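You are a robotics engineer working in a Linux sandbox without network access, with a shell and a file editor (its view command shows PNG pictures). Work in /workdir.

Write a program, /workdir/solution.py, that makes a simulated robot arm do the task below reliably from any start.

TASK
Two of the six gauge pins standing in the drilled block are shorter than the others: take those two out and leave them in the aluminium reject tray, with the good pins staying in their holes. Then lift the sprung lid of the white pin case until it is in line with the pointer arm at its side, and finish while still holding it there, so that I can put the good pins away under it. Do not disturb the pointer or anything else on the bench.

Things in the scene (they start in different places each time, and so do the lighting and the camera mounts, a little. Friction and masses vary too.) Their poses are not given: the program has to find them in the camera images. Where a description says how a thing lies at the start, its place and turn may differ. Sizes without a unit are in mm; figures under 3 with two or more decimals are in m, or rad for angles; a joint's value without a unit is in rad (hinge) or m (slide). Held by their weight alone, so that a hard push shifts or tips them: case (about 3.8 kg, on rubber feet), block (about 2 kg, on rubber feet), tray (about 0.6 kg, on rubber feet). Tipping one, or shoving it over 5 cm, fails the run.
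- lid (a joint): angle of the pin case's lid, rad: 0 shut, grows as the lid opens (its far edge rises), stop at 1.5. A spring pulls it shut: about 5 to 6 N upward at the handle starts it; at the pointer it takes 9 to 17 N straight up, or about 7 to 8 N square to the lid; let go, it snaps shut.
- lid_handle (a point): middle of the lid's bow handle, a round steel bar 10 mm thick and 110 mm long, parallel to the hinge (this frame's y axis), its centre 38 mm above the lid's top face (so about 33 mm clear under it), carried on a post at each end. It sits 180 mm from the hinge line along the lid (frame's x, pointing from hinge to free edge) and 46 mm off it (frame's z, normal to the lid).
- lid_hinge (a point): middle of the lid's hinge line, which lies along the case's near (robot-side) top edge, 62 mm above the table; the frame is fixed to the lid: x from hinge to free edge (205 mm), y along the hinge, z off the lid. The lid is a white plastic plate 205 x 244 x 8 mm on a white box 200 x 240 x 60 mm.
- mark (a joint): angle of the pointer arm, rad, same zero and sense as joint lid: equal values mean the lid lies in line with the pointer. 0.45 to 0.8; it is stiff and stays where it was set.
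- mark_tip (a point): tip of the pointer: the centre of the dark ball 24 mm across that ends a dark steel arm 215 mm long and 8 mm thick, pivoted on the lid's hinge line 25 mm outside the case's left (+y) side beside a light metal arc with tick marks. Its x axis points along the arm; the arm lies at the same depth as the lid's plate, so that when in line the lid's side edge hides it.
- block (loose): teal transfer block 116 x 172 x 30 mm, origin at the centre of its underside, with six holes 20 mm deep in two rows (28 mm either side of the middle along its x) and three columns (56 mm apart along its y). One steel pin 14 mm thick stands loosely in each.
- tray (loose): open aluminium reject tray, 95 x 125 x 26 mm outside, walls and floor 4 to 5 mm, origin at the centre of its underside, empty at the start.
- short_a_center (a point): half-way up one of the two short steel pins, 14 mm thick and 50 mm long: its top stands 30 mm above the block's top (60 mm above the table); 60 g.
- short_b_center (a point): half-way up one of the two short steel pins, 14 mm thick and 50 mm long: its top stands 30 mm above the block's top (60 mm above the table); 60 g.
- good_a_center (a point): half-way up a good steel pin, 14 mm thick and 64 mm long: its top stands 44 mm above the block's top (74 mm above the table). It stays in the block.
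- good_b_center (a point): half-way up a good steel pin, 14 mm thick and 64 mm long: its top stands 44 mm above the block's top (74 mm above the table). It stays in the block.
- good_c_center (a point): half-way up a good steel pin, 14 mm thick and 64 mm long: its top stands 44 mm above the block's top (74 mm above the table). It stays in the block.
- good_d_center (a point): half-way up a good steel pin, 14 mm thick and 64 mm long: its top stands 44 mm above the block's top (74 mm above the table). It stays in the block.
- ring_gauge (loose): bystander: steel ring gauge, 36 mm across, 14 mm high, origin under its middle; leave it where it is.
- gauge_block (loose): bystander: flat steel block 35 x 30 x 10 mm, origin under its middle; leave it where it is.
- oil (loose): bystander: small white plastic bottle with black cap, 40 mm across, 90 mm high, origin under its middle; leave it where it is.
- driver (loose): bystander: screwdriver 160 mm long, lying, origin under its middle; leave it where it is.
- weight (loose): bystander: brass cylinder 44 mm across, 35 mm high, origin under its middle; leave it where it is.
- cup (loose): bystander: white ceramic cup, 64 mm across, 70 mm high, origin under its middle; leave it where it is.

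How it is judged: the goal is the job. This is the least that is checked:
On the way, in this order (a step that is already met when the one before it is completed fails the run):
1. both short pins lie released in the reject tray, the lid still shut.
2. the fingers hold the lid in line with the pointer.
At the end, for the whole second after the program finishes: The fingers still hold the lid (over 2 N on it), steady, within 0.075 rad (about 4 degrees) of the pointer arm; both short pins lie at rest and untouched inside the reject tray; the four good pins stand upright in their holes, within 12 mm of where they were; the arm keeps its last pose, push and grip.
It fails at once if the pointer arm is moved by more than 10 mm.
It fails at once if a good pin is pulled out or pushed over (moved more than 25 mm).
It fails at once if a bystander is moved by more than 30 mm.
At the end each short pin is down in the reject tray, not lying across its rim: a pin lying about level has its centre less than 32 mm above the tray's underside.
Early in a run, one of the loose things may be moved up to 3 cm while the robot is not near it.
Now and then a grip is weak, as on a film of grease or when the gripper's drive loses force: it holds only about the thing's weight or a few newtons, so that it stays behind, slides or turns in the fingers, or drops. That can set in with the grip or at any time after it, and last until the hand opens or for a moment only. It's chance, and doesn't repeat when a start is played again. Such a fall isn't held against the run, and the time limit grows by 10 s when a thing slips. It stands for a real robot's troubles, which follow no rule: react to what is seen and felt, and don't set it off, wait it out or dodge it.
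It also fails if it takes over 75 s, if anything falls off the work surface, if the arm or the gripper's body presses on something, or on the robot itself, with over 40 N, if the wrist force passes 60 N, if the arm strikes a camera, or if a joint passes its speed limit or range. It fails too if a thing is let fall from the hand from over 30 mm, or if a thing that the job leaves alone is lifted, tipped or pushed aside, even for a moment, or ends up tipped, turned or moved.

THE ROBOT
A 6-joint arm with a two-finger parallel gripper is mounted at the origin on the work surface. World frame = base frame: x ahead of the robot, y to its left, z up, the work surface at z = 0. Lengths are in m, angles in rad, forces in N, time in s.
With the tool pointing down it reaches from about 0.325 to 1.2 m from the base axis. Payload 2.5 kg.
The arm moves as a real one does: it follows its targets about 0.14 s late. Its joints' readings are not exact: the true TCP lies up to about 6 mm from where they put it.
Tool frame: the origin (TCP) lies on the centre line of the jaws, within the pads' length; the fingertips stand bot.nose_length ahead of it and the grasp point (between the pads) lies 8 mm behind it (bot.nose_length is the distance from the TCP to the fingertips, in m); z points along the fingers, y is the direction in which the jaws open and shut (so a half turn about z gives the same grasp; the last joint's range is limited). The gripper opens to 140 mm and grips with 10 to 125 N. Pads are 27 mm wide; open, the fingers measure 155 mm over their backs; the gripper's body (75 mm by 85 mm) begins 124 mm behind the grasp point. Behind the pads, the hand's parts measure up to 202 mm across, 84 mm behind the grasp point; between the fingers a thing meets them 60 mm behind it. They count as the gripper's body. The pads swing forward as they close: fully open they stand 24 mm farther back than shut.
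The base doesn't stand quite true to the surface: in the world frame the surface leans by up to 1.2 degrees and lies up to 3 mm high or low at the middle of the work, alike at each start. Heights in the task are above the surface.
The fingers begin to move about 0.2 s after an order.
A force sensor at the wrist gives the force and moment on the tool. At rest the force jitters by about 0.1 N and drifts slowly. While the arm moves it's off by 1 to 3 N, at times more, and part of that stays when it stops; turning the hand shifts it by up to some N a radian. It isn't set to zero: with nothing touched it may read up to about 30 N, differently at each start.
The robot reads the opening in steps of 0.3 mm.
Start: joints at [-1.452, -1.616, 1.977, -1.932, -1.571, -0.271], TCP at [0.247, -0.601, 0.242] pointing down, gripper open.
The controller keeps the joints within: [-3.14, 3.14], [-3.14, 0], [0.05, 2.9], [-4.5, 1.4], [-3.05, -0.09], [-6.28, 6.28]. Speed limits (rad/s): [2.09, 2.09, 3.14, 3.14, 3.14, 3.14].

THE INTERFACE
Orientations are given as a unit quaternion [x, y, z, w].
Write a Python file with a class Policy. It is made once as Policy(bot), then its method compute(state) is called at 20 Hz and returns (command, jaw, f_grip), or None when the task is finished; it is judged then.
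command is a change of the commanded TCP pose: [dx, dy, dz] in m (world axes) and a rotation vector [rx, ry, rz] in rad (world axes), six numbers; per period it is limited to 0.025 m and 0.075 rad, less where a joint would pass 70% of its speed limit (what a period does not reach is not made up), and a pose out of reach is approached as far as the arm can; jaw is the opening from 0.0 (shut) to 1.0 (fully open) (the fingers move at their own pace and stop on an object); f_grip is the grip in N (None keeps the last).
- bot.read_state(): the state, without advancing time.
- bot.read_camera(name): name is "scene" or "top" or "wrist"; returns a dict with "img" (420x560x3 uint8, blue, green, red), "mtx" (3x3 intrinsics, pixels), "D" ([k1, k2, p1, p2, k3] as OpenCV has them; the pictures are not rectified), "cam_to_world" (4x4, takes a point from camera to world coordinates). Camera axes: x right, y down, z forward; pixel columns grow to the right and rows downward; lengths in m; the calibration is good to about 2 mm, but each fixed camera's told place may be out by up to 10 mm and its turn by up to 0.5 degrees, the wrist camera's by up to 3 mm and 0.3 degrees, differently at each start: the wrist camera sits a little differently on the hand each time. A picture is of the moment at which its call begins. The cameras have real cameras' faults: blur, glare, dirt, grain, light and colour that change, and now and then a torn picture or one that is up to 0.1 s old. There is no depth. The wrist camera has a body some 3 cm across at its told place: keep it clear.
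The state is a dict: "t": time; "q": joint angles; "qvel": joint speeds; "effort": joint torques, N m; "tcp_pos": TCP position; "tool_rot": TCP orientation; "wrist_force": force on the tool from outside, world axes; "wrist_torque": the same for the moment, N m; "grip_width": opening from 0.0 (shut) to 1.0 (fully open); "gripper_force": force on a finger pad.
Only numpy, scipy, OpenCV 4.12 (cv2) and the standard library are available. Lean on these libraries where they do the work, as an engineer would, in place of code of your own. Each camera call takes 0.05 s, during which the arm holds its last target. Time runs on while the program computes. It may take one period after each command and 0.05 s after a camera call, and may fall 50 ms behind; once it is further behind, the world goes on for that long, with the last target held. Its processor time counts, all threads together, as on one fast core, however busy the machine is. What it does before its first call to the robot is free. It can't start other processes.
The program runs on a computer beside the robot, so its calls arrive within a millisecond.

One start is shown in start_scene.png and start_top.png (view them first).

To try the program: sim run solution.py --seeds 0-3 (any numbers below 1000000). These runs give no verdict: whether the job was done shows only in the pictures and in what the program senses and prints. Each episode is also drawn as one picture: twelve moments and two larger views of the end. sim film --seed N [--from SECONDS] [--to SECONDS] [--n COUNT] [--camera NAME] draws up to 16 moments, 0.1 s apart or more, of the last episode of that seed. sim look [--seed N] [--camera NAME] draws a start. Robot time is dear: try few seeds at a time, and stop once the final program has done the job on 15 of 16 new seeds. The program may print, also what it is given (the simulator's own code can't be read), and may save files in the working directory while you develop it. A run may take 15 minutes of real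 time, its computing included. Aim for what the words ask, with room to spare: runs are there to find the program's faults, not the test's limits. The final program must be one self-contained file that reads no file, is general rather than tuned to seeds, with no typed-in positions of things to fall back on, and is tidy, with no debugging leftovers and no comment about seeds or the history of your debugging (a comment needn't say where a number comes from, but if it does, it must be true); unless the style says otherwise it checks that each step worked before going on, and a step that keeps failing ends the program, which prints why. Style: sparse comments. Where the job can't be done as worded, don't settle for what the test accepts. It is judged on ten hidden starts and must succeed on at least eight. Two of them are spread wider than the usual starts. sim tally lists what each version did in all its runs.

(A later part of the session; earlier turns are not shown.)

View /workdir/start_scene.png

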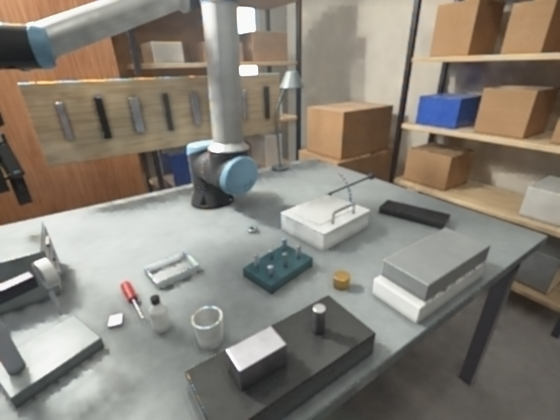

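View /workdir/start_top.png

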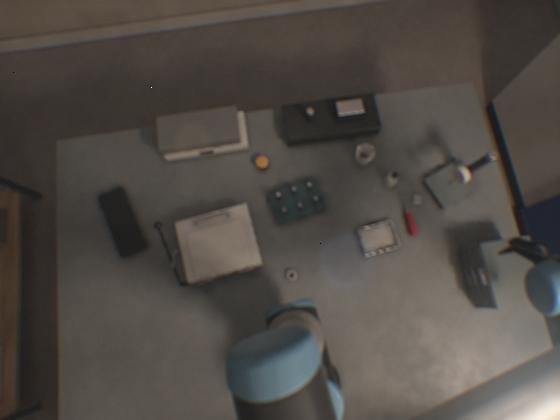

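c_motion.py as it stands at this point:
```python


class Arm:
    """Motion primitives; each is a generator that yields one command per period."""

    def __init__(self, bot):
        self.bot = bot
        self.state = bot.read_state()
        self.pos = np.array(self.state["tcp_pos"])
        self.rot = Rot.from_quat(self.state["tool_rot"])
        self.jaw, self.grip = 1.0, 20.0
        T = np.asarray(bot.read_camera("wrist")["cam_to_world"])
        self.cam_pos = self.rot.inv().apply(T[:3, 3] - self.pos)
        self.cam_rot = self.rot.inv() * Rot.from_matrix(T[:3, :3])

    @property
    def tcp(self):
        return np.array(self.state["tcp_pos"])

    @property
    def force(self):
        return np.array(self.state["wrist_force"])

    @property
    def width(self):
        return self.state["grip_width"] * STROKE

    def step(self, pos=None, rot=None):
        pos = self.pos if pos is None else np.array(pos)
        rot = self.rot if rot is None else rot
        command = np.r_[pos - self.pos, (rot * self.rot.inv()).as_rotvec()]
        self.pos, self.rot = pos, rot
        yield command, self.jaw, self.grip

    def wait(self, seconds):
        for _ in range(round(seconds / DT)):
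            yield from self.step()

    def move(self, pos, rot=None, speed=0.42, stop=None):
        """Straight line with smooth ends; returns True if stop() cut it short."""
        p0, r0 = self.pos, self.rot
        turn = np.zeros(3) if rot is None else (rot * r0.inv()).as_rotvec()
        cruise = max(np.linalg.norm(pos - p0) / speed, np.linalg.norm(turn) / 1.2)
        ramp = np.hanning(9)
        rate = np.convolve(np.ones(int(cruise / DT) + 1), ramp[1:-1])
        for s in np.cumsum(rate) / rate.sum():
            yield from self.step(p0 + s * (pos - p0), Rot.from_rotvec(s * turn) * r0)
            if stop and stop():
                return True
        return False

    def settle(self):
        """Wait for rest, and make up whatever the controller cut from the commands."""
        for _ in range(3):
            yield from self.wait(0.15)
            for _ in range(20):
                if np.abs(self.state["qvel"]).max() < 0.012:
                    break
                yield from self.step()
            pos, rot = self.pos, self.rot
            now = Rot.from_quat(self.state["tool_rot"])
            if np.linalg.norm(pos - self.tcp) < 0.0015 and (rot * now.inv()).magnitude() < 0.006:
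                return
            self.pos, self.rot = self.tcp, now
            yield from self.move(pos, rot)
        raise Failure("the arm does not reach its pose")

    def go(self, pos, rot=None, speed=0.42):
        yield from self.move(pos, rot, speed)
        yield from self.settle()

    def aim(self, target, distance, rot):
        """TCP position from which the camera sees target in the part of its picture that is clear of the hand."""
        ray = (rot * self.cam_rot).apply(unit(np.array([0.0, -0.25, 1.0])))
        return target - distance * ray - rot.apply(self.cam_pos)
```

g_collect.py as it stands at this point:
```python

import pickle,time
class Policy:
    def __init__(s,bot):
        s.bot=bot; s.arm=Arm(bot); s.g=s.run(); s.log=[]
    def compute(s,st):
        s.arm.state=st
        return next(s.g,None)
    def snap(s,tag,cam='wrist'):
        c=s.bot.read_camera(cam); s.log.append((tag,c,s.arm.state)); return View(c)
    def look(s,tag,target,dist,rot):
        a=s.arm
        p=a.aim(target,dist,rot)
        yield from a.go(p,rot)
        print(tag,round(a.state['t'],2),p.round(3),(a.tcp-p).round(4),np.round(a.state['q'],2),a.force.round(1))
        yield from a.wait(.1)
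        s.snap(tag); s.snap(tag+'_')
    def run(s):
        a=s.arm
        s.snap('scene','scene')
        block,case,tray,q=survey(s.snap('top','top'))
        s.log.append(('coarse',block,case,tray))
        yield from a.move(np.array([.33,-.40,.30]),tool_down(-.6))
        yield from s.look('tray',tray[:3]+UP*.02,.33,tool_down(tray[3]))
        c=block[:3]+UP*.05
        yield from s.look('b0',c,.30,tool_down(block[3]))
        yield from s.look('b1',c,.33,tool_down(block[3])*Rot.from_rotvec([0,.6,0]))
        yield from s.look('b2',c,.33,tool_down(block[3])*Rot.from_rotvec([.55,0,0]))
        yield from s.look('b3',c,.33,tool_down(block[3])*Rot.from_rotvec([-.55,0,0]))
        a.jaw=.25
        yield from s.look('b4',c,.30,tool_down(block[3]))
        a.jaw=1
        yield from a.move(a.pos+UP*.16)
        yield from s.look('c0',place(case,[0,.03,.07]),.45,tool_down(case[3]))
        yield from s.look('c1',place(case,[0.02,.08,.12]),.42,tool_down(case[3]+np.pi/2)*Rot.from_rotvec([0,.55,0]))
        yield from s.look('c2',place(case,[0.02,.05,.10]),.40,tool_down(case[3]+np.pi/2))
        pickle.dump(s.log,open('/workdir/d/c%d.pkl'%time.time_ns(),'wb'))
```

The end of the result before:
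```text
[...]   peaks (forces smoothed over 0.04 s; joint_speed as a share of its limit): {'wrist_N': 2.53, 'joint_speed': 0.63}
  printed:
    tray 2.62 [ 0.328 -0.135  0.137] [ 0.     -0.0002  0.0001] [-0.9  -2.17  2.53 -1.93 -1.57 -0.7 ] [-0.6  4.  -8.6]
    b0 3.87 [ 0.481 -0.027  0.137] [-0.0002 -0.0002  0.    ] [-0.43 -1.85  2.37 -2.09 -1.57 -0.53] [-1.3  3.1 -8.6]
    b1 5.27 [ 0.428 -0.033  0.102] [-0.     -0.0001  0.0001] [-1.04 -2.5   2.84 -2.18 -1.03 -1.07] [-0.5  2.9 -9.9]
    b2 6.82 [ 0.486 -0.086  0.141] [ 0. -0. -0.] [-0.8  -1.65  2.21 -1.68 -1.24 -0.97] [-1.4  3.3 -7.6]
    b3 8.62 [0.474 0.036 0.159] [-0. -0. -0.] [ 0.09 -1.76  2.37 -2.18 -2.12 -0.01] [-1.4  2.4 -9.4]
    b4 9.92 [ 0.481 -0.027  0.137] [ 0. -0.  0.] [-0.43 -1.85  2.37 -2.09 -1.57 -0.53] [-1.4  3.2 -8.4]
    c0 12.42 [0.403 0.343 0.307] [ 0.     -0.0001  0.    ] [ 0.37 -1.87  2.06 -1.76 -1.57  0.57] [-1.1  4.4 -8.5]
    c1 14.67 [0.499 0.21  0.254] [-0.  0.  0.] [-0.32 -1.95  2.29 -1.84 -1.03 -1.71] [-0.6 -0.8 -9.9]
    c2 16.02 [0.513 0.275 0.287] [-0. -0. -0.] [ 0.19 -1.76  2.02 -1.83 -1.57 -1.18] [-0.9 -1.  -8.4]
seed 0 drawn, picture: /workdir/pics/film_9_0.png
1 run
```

```bash
cd /workdir; cat > v.py <<'E'
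import pickle,glob,cv2,numpy as np,sys
f=sorted(glob.glob('d/c*.pkl'))[int(sys.argv[1])]
L=[l for l in pickle.load(open(f,'rb')) if l[0] not in('coarse','top','scene') and not l[0].endswith('_')]
im=[l[1]['img'] for l in L]
while len(im)%3: im.append(im[0]*0)
cv2.imwrite('d/o.png',np.vstack([np.hstack(im[i:i+3]) for i in range(0,len(im),3)]))
E
python3 v.py 0
```

View /workdir/d/o.png

View /workdir/pics/film_9_0.png

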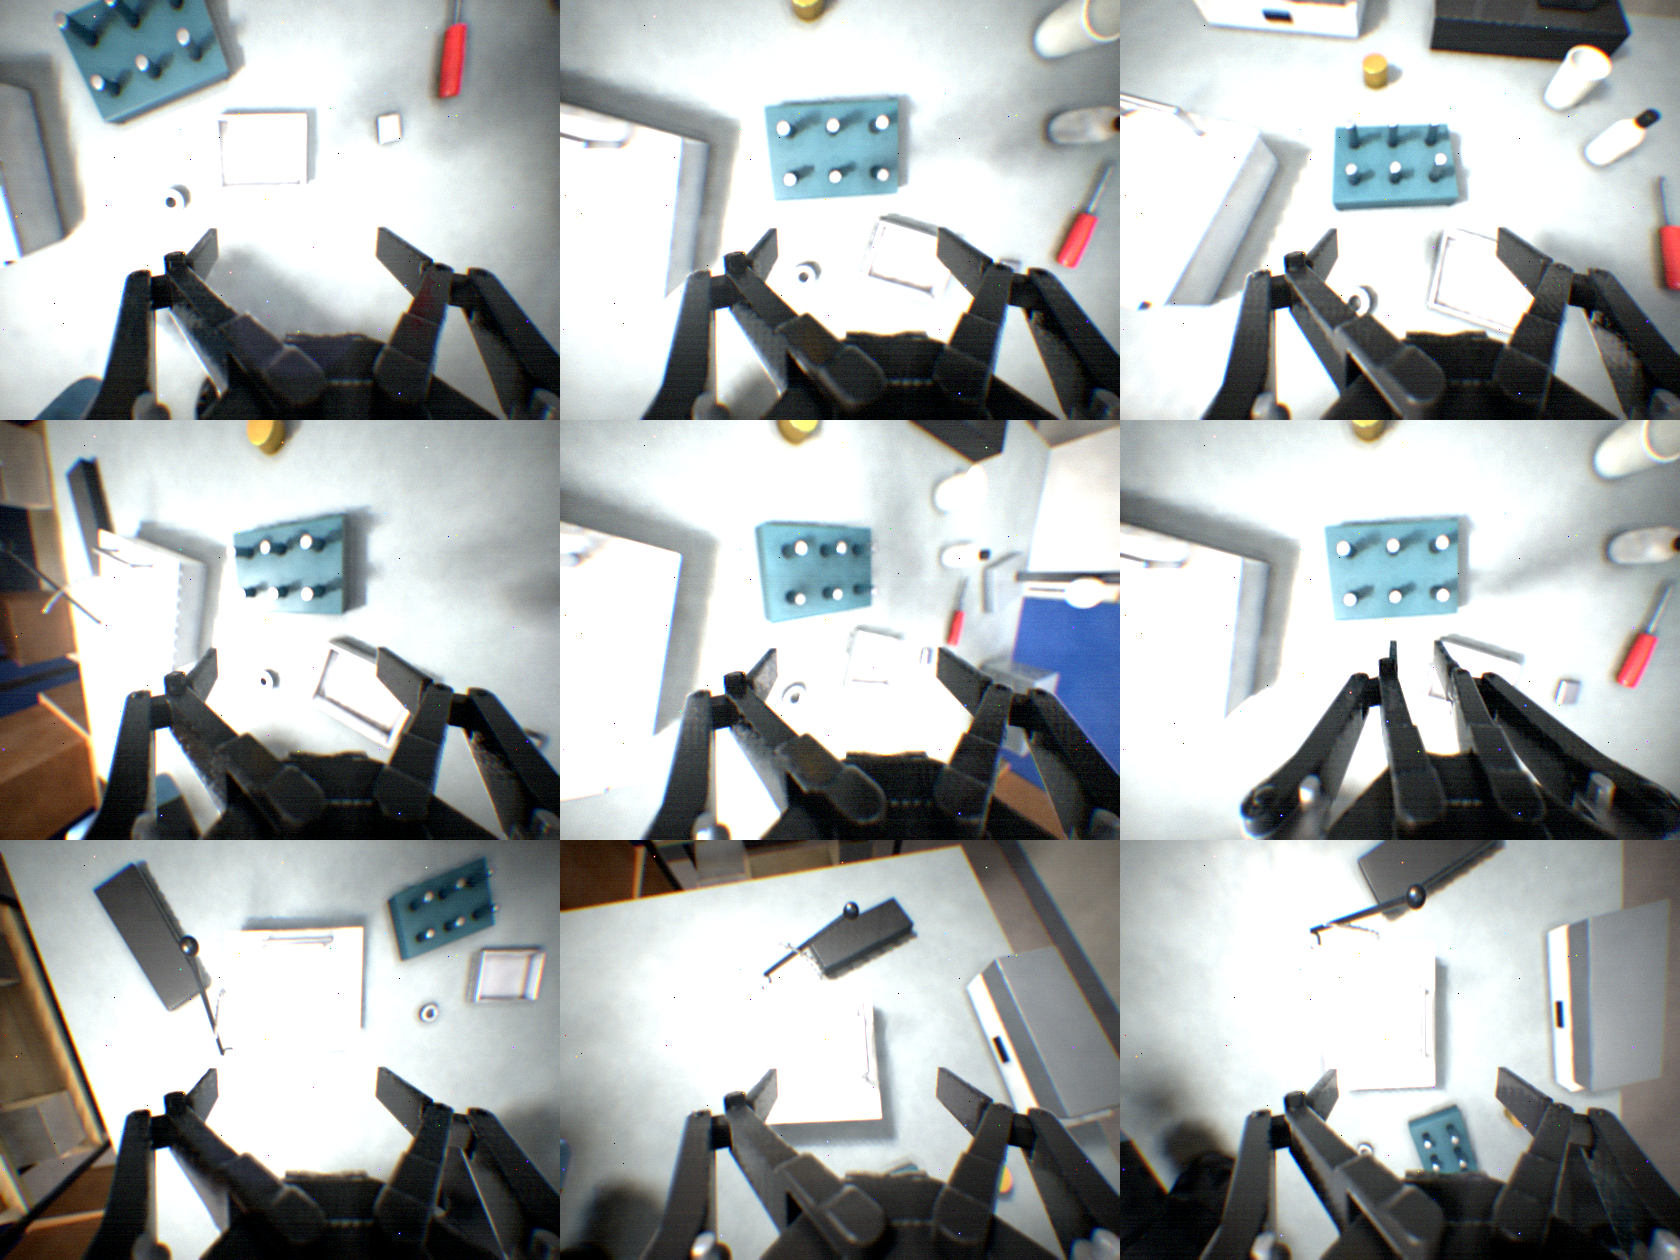

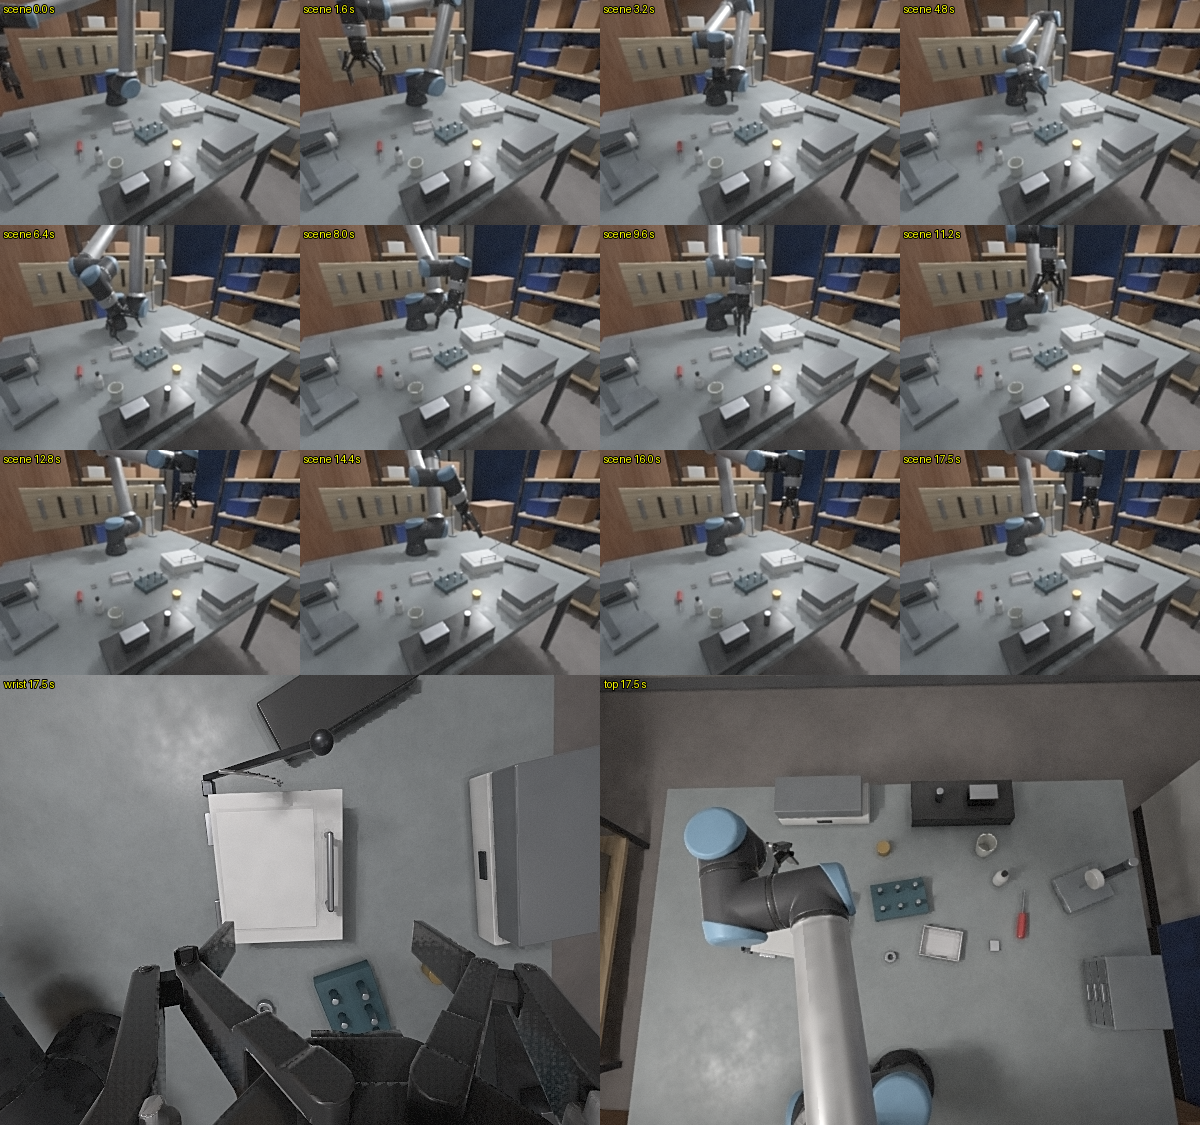

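```bash
cd /workdir; mkdir -p d/old; mv d/c*.pkl d/old; python3 - <<'E'
s=open('c_motion.py').read()
s=s.replace("[0.0, -0.25, 1.0]","[0.0, -0.15, 1.0]")
open('c_motion.py','w').write(s)
s=open('g_collect.py').read()
a=s.index("        s.snap('scene'"); b=s.index("        pickle.dump")
s=s[:a]+'''        s.snap('scene','scene'); s.snap('scene_','scene'); s.snap('top_','top')
        block,case,tray,q=survey(s.snap('top','top'))
        s.log.append(('coarse',block,case,tray))
        yield from a.move(np.array([.33,-.40,.30]),tool_down(-.6))
        yield from a.go(tray[:3]+UP*.13,tool_down(tray[3])); yield from a.wait(.1); s.snap('tray'); s.snap('tray_')
        c=block[:3]+UP*.05
        yield from s.look('b1',c,.30,tool_down(block[3])*Rot.from_rotvec([.33,0,0]))
        yield from s.look('b0',c,.29,tool_down(block[3]))
        yield from s.look('b2',c,.30,tool_down(block[3])*Rot.from_rotvec([-.33,0,0]))
        a.jaw=.25
        yield from a.go(place(block,HOLES[1])+UP*.11,tool_down(block[3])); yield from a.wait(.5); s.snap('b3'); s.snap('b3_')
        a.jaw=1
        yield from a.move(a.pos+UP*.16)
        yield from s.look('c0',place(case,[0.02,.05,.10]),.42,tool_down(case[3]+np.pi/2)*Rot.from_rotvec([0,.5,0]))
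        yield from s.look('c1',place(case,[0.02,.03,.10]),.40,tool_down(case[3]+np.pi/2)*Rot.from_rotvec([0.35,0,0]))
        yield from s.look('c2',place(case,[0.02,.03,.10]),.40,tool_down(case[3]+np.pi/2)*Rot.from_rotvec([-0.25,0,0]))
        yield from a.go(place(case,HINGE+HANDLE)+UP*.06,tool_down(case[3]+np.pi/2)); yield from a.wait(.1); s.snap('c3'); s.snap('c3_')
'''+s[b:]
open('g_collect.py','w').write(s)
E
cat a_base.py c_motion.py g_collect.py > collect.py; sim run collect.py --seeds 0-9 | grep -v '^    b'|head -60; python3 v.py 1; cp d/o.png d/o1.png;  python3 v.py 2
```

View /workdir/d/o.png

```text
seed 0: ran (15.69 s, 0.24 s of it while the program computed)
  peaks (forces smoothed over 0.04 s; joint_speed as a share of its limit): {'wrist_N': 3.04, 'joint_speed': 0.4}
  printed:
    c0 10.34 [0.502 0.222 0.261] [ 0.     -0.0002 -0.    ] [-0.25 -1.94  2.26 -1.86 -1.07 -1.63] [ -0.4  -0.9 -10. ]
    c1 11.69 [0.578 0.281 0.269] [-0.0001 -0.     -0.0001] [ 0.12 -1.48  1.75 -1.51 -1.46 -1.27] [-0.8 -1.2 -7.4]
    c2 13.04 [0.47  0.302 0.285] [0. 0. 0.] [ 0.34 -1.89  2.18 -2.08 -1.7  -1.05] [-0.3 -1.4 -8.6]
seed 1: ran (16.01 s, 0.26 s of it while the program computed)
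  peaks (forces smoothed over 0.04 s; joint_speed as a share of its limit): {'wrist_N': 3.02, 'joint_speed': 0.47}
  printed:
    c0 10.66 [0.604 0.067 0.261] [-0.     -0.0001 -0.    ] [-0.43 -1.64  1.98 -1.62 -1.16 -2.21] [-1.5 -1.5 -1.2]
    c1 12.01 [0.655 0.148 0.269] [-0.0001 -0.     -0.0001] [-0.01 -1.4   1.65 -1.48 -1.63 -1.72] [-0.7 -0.9 -2.1]
    c2 13.36 [0.547 0.131 0.285] [0.0001 0.     0.    ] [-0.12 -1.94  2.22 -2.09 -1.5  -1.84] [-2.  -0.5 -2.2]
seed 2: ran (15.87 s, 0.28 s of it while the program computed)
  peaks (forces smoothed over 0.04 s; joint_speed as a share of its limit): {'wrist_N': 3.03, 'joint_speed': 0.45}
  printed:
    c0 10.53 [0.498 0.159 0.261] [ 0.     -0.0001  0.    ] [-0.39 -1.95  2.24 -1.74 -1.09 -1.84] [-1.5 -1.  -7.3]
    c1 11.88 [0.571 0.222 0.269] [-0.0001 -0.     -0.0001] [ 0.04 -1.51  1.79 -1.5  -1.5  -1.39] [-0.9 -0.8 -6.8]
    c2 13.22 [0.463 0.238 0.285] [0. 0. 0.] [ 0.19 -1.99  2.25 -2.06 -1.65 -1.24] [-1.5 -0.7 -7.4]
seed 3: ran (15.62 s, 0.23 s of it while the program computed)
  peaks (forces smoothed over 0.04 s; joint_speed as a share of its limit): {'wrist_N': 3.02, 'joint_speed': 0.46}
  printed:
    c0 10.28 [0.496 0.194 0.261] [ 0.     -0.0002 -0.    ] [-0.3  -1.88  2.19 -1.7  -1.1  -1.96] [ 1.4 -1.3 -0.2]
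    c1 11.62 [0.555 0.269 0.269] [-0.0001 -0.     -0.0001] [ 0.15 -1.5   1.77 -1.5  -1.54 -1.48] [ 1.1 -0.7 -0. ]
    c2 12.97 [0.446 0.264 0.285] [0.0001 0.     0.    ] [ 0.22 -2.01  2.26 -2.07 -1.61 -1.4 ] [ 1.3 -0.7 -0.3]
seed 4: ran (15.27 s, 0.17 s of it while the program computed)
  peaks (forces smoothed over 0.04 s; joint_speed as a share of its limit): {'wrist_N': 3.03, 'joint_speed': 0.43}
  printed:
    c0 9.93 [0.482 0.171 0.261] [ 0.     -0.0002 -0.    ] [-0.38 -1.98  2.27 -1.73 -1.09 -1.83] [-2.6  0.  -1.6]
    c1 11.28 [0.555 0.234 0.269] [-0.0001 -0.     -0.0001] [ 0.06 -1.53  1.81 -1.51 -1.5  -1.37] [-2.7  0.7 -2.1]
    c2 12.62 [0.447 0.25  0.285] [0.0001 0.     0.    ] [ 0.23 -2.01  2.25 -2.05 -1.66 -1.2 ] [-3.   0.8 -1.3]
seed 5: ran (15.93 s, 0.23 s of it while the program computed)
  peaks (forces smoothed over 0.04 s; joint_speed as a share of its limit): {'wrist_N': 3.03, 'joint_speed': 0.45}
  printed:
    c0 10.58 [0.543 0.121 0.261] [ 0.     -0.0001  0.    ] [-0.42 -1.83  2.16 -1.73 -1.1  -1.93] [  1.4 -10.   -2.3]
    c1 11.93 [0.613 0.186 0.269] [-0.0001 -0.     -0.0001] [ 0.   -1.46  1.73 -1.49 -1.54 -1.48] [ 2.2 -9.  -1.3]
    c2 13.28 [0.504 0.197 0.285] [0.0001 0.     0.    ] [ 0.08 -1.96  2.23 -2.09 -1.61 -1.4 ] [ 0.8 -8.8 -1.6]
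seed 6: ran (15.87 s, 0.22 s of it while the program computed)
  peaks (forces smoothed over 0.04 s; joint_speed as a share of its limit): {'wrist_N': 3.03, 'joint_speed': 0.45}
  printed:
    c0 10.52 [0.547 0.122 0.261] [ 0.     -0.0001 -0.    ] [-0.41 -1.81  2.14 -1.71 -1.11 -1.98] [-5.   4.   0.4]
    c1 11.87 [0.614 0.191 0.269] [-0.0001 -0.     -0.0001] [ 0.02 -1.45  1.72 -1.49 -1.55 -1.51] [-5.1  3.4  1.3]
    c2 13.22 [0.504 0.197 0.285] [0.0001 0.     0.    ] [ 0.06 -1.97  2.24 -2.09 -1.6  -1.46] [-4.6  3.4  0.3]
seed 7: ran (15.83 s, 0.23 s of it while the program computed)
  peaks (forces smoothed over 0.04 s; joint_speed as a share of its limit): {'wrist_N': 3.02, 'joint_speed': 0.47}
  printed:
    c0 10.48 [0.499 0.113 0.261] [ 0.     -0.0001  0.    ] [-0.48 -1.92  2.22 -1.67 -1.11 -2.  ] [-1.1 -5.8  0.3]
    c1 11.83 [0.569 0.178 0.269] [-0.0001 -0.     -0.0001] [-0.01 -1.53  1.81 -1.5  -1.54 -1.49] [-0.5 -5.4  0.7]
    c2 13.18 [0.46  0.189 0.285] [0.0001 0.     0.    ] [ 0.06 -2.06  2.28 -2.04 -1.61 -1.41] [-1.4 -5.3  0.2]
seed 8: ran (15.78 s, 0.18 s of it while the program computed)
  peaks (forces smoothed over 0.04 s; joint_speed as a share of its limit): {'wrist_N': 3.0, 'joint_speed': 0.47}
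  printed:
    c0 10.43 [0.544 0.148 0.261] [ 0.0001 -0.0002 -0.    ] [-0.35 -1.77  2.11 -1.67 -1.12 -2.07] [3.9 3.8 5.1]
    c1 11.78 [0.599 0.227 0.269] [-0.0001 -0.     -0.0001] [ 0.09 -1.45  1.72 -1.49 -1.57 -1.58] [4.1 4.4 3.7]
    c2 13.13 [0.49  0.216 0.285] [ 0.0001  0.     -0.    ] [ 0.08 -1.99  2.25 -2.08 -1.57 -1.59] [3.5 4.4 4.4]
seed 9: ran (16.21 s, 0.26 s of it while the program computed)
  peaks (forces smoothed over 0.04 s; joint_speed as a share of its limit): {'wrist_N': 3.01, 'joint_speed': 0.45}
  printed:
    c0 10.81 [0.596 0.16  0.261] [-0.     -0.0001 -0.    ] [-0.3  -1.68  2.03 -1.72 -1.11 -2.02] [-5.4 -0.9 -3.4]
    c1 12.16 [0.651 0.239 0.269] [-0.0001 -0.0001 -0.0001] [ 0.1  -1.36  1.62 -1.47 -1.57 -1.57] [-5.4 -0.7 -3.7]
    c2 13.56 [0.542 0.228 0.285] [0. 0. 0.] [ 0.1  -1.88  2.18 -2.12 -1.57 -1.57] [-5.5 -0.7 -4.4]
```

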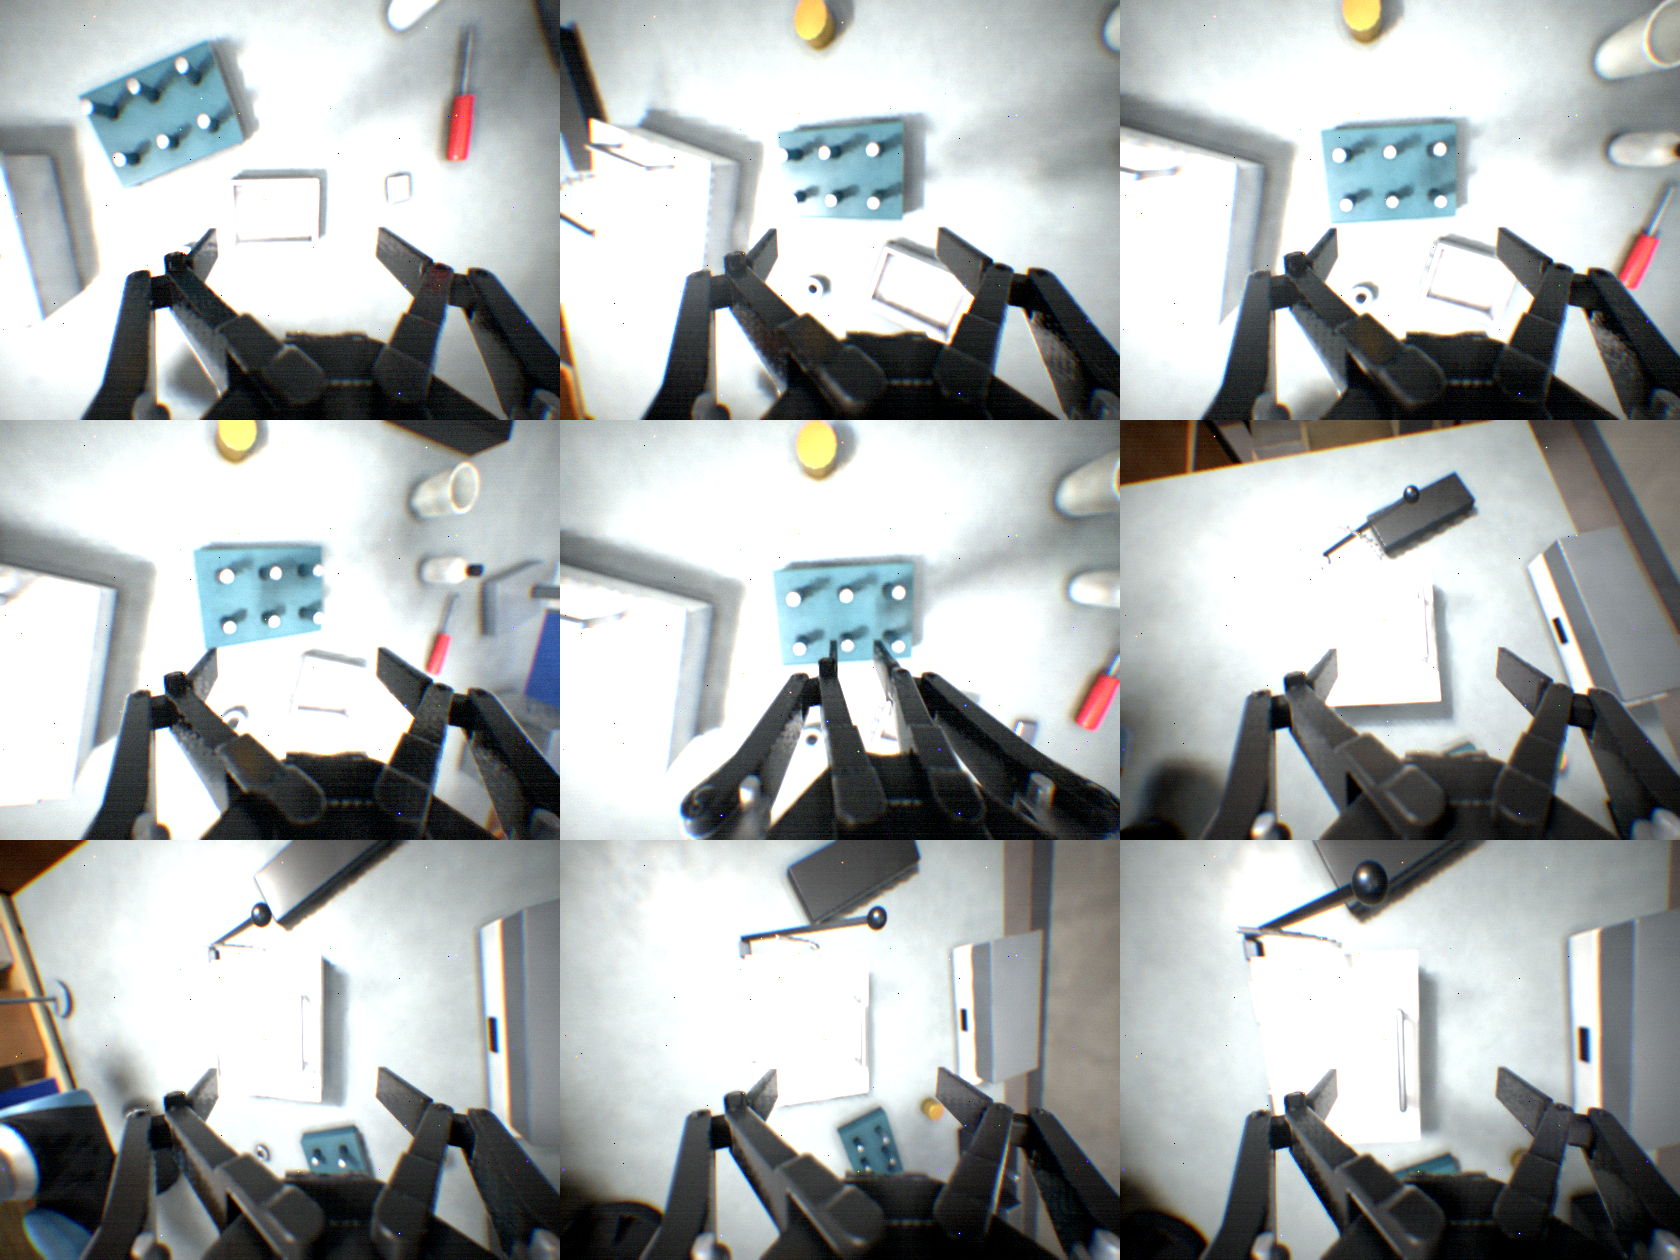

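```bash
cd /workdir; cat > ld.py <<'E'
import pickle,glob,cv2,numpy as np
def load():
    out=[]
    for f in sorted(glob.glob('/workdir/d/c*.pkl')):
        L=pickle.load(open(f,'rb')); out.append({l[0]:(l[1:] ) for l in L})
    return out
def sheet(im,n,f='/workdir/d/o.png'):
    im=list(im)
    while len(im)%n: im.append(im[0]*0)
    cv2.imwrite(f,np.vstack([np.hstack(im[i:i+n]) for i in range(0,len(im),n)]))
E
python3 - <<'E'
from ld import *
D=load()
sheet([cv2.resize(d[t][0]['img'][100:260,180:380],None,fx=1.6,fy=1.6,interpolation=cv2.INTER_CUBIC) for d in D for t in ('b1','b0','b2')],6,'d/o1.png')
sheet([d[t][0]['img'][0:330,80:400] for d in D for t in ('c0','c3','tray')],6,'d/o2.png')
E
```

View /workdir/d/o1.png

View /workdir/d/o2.png

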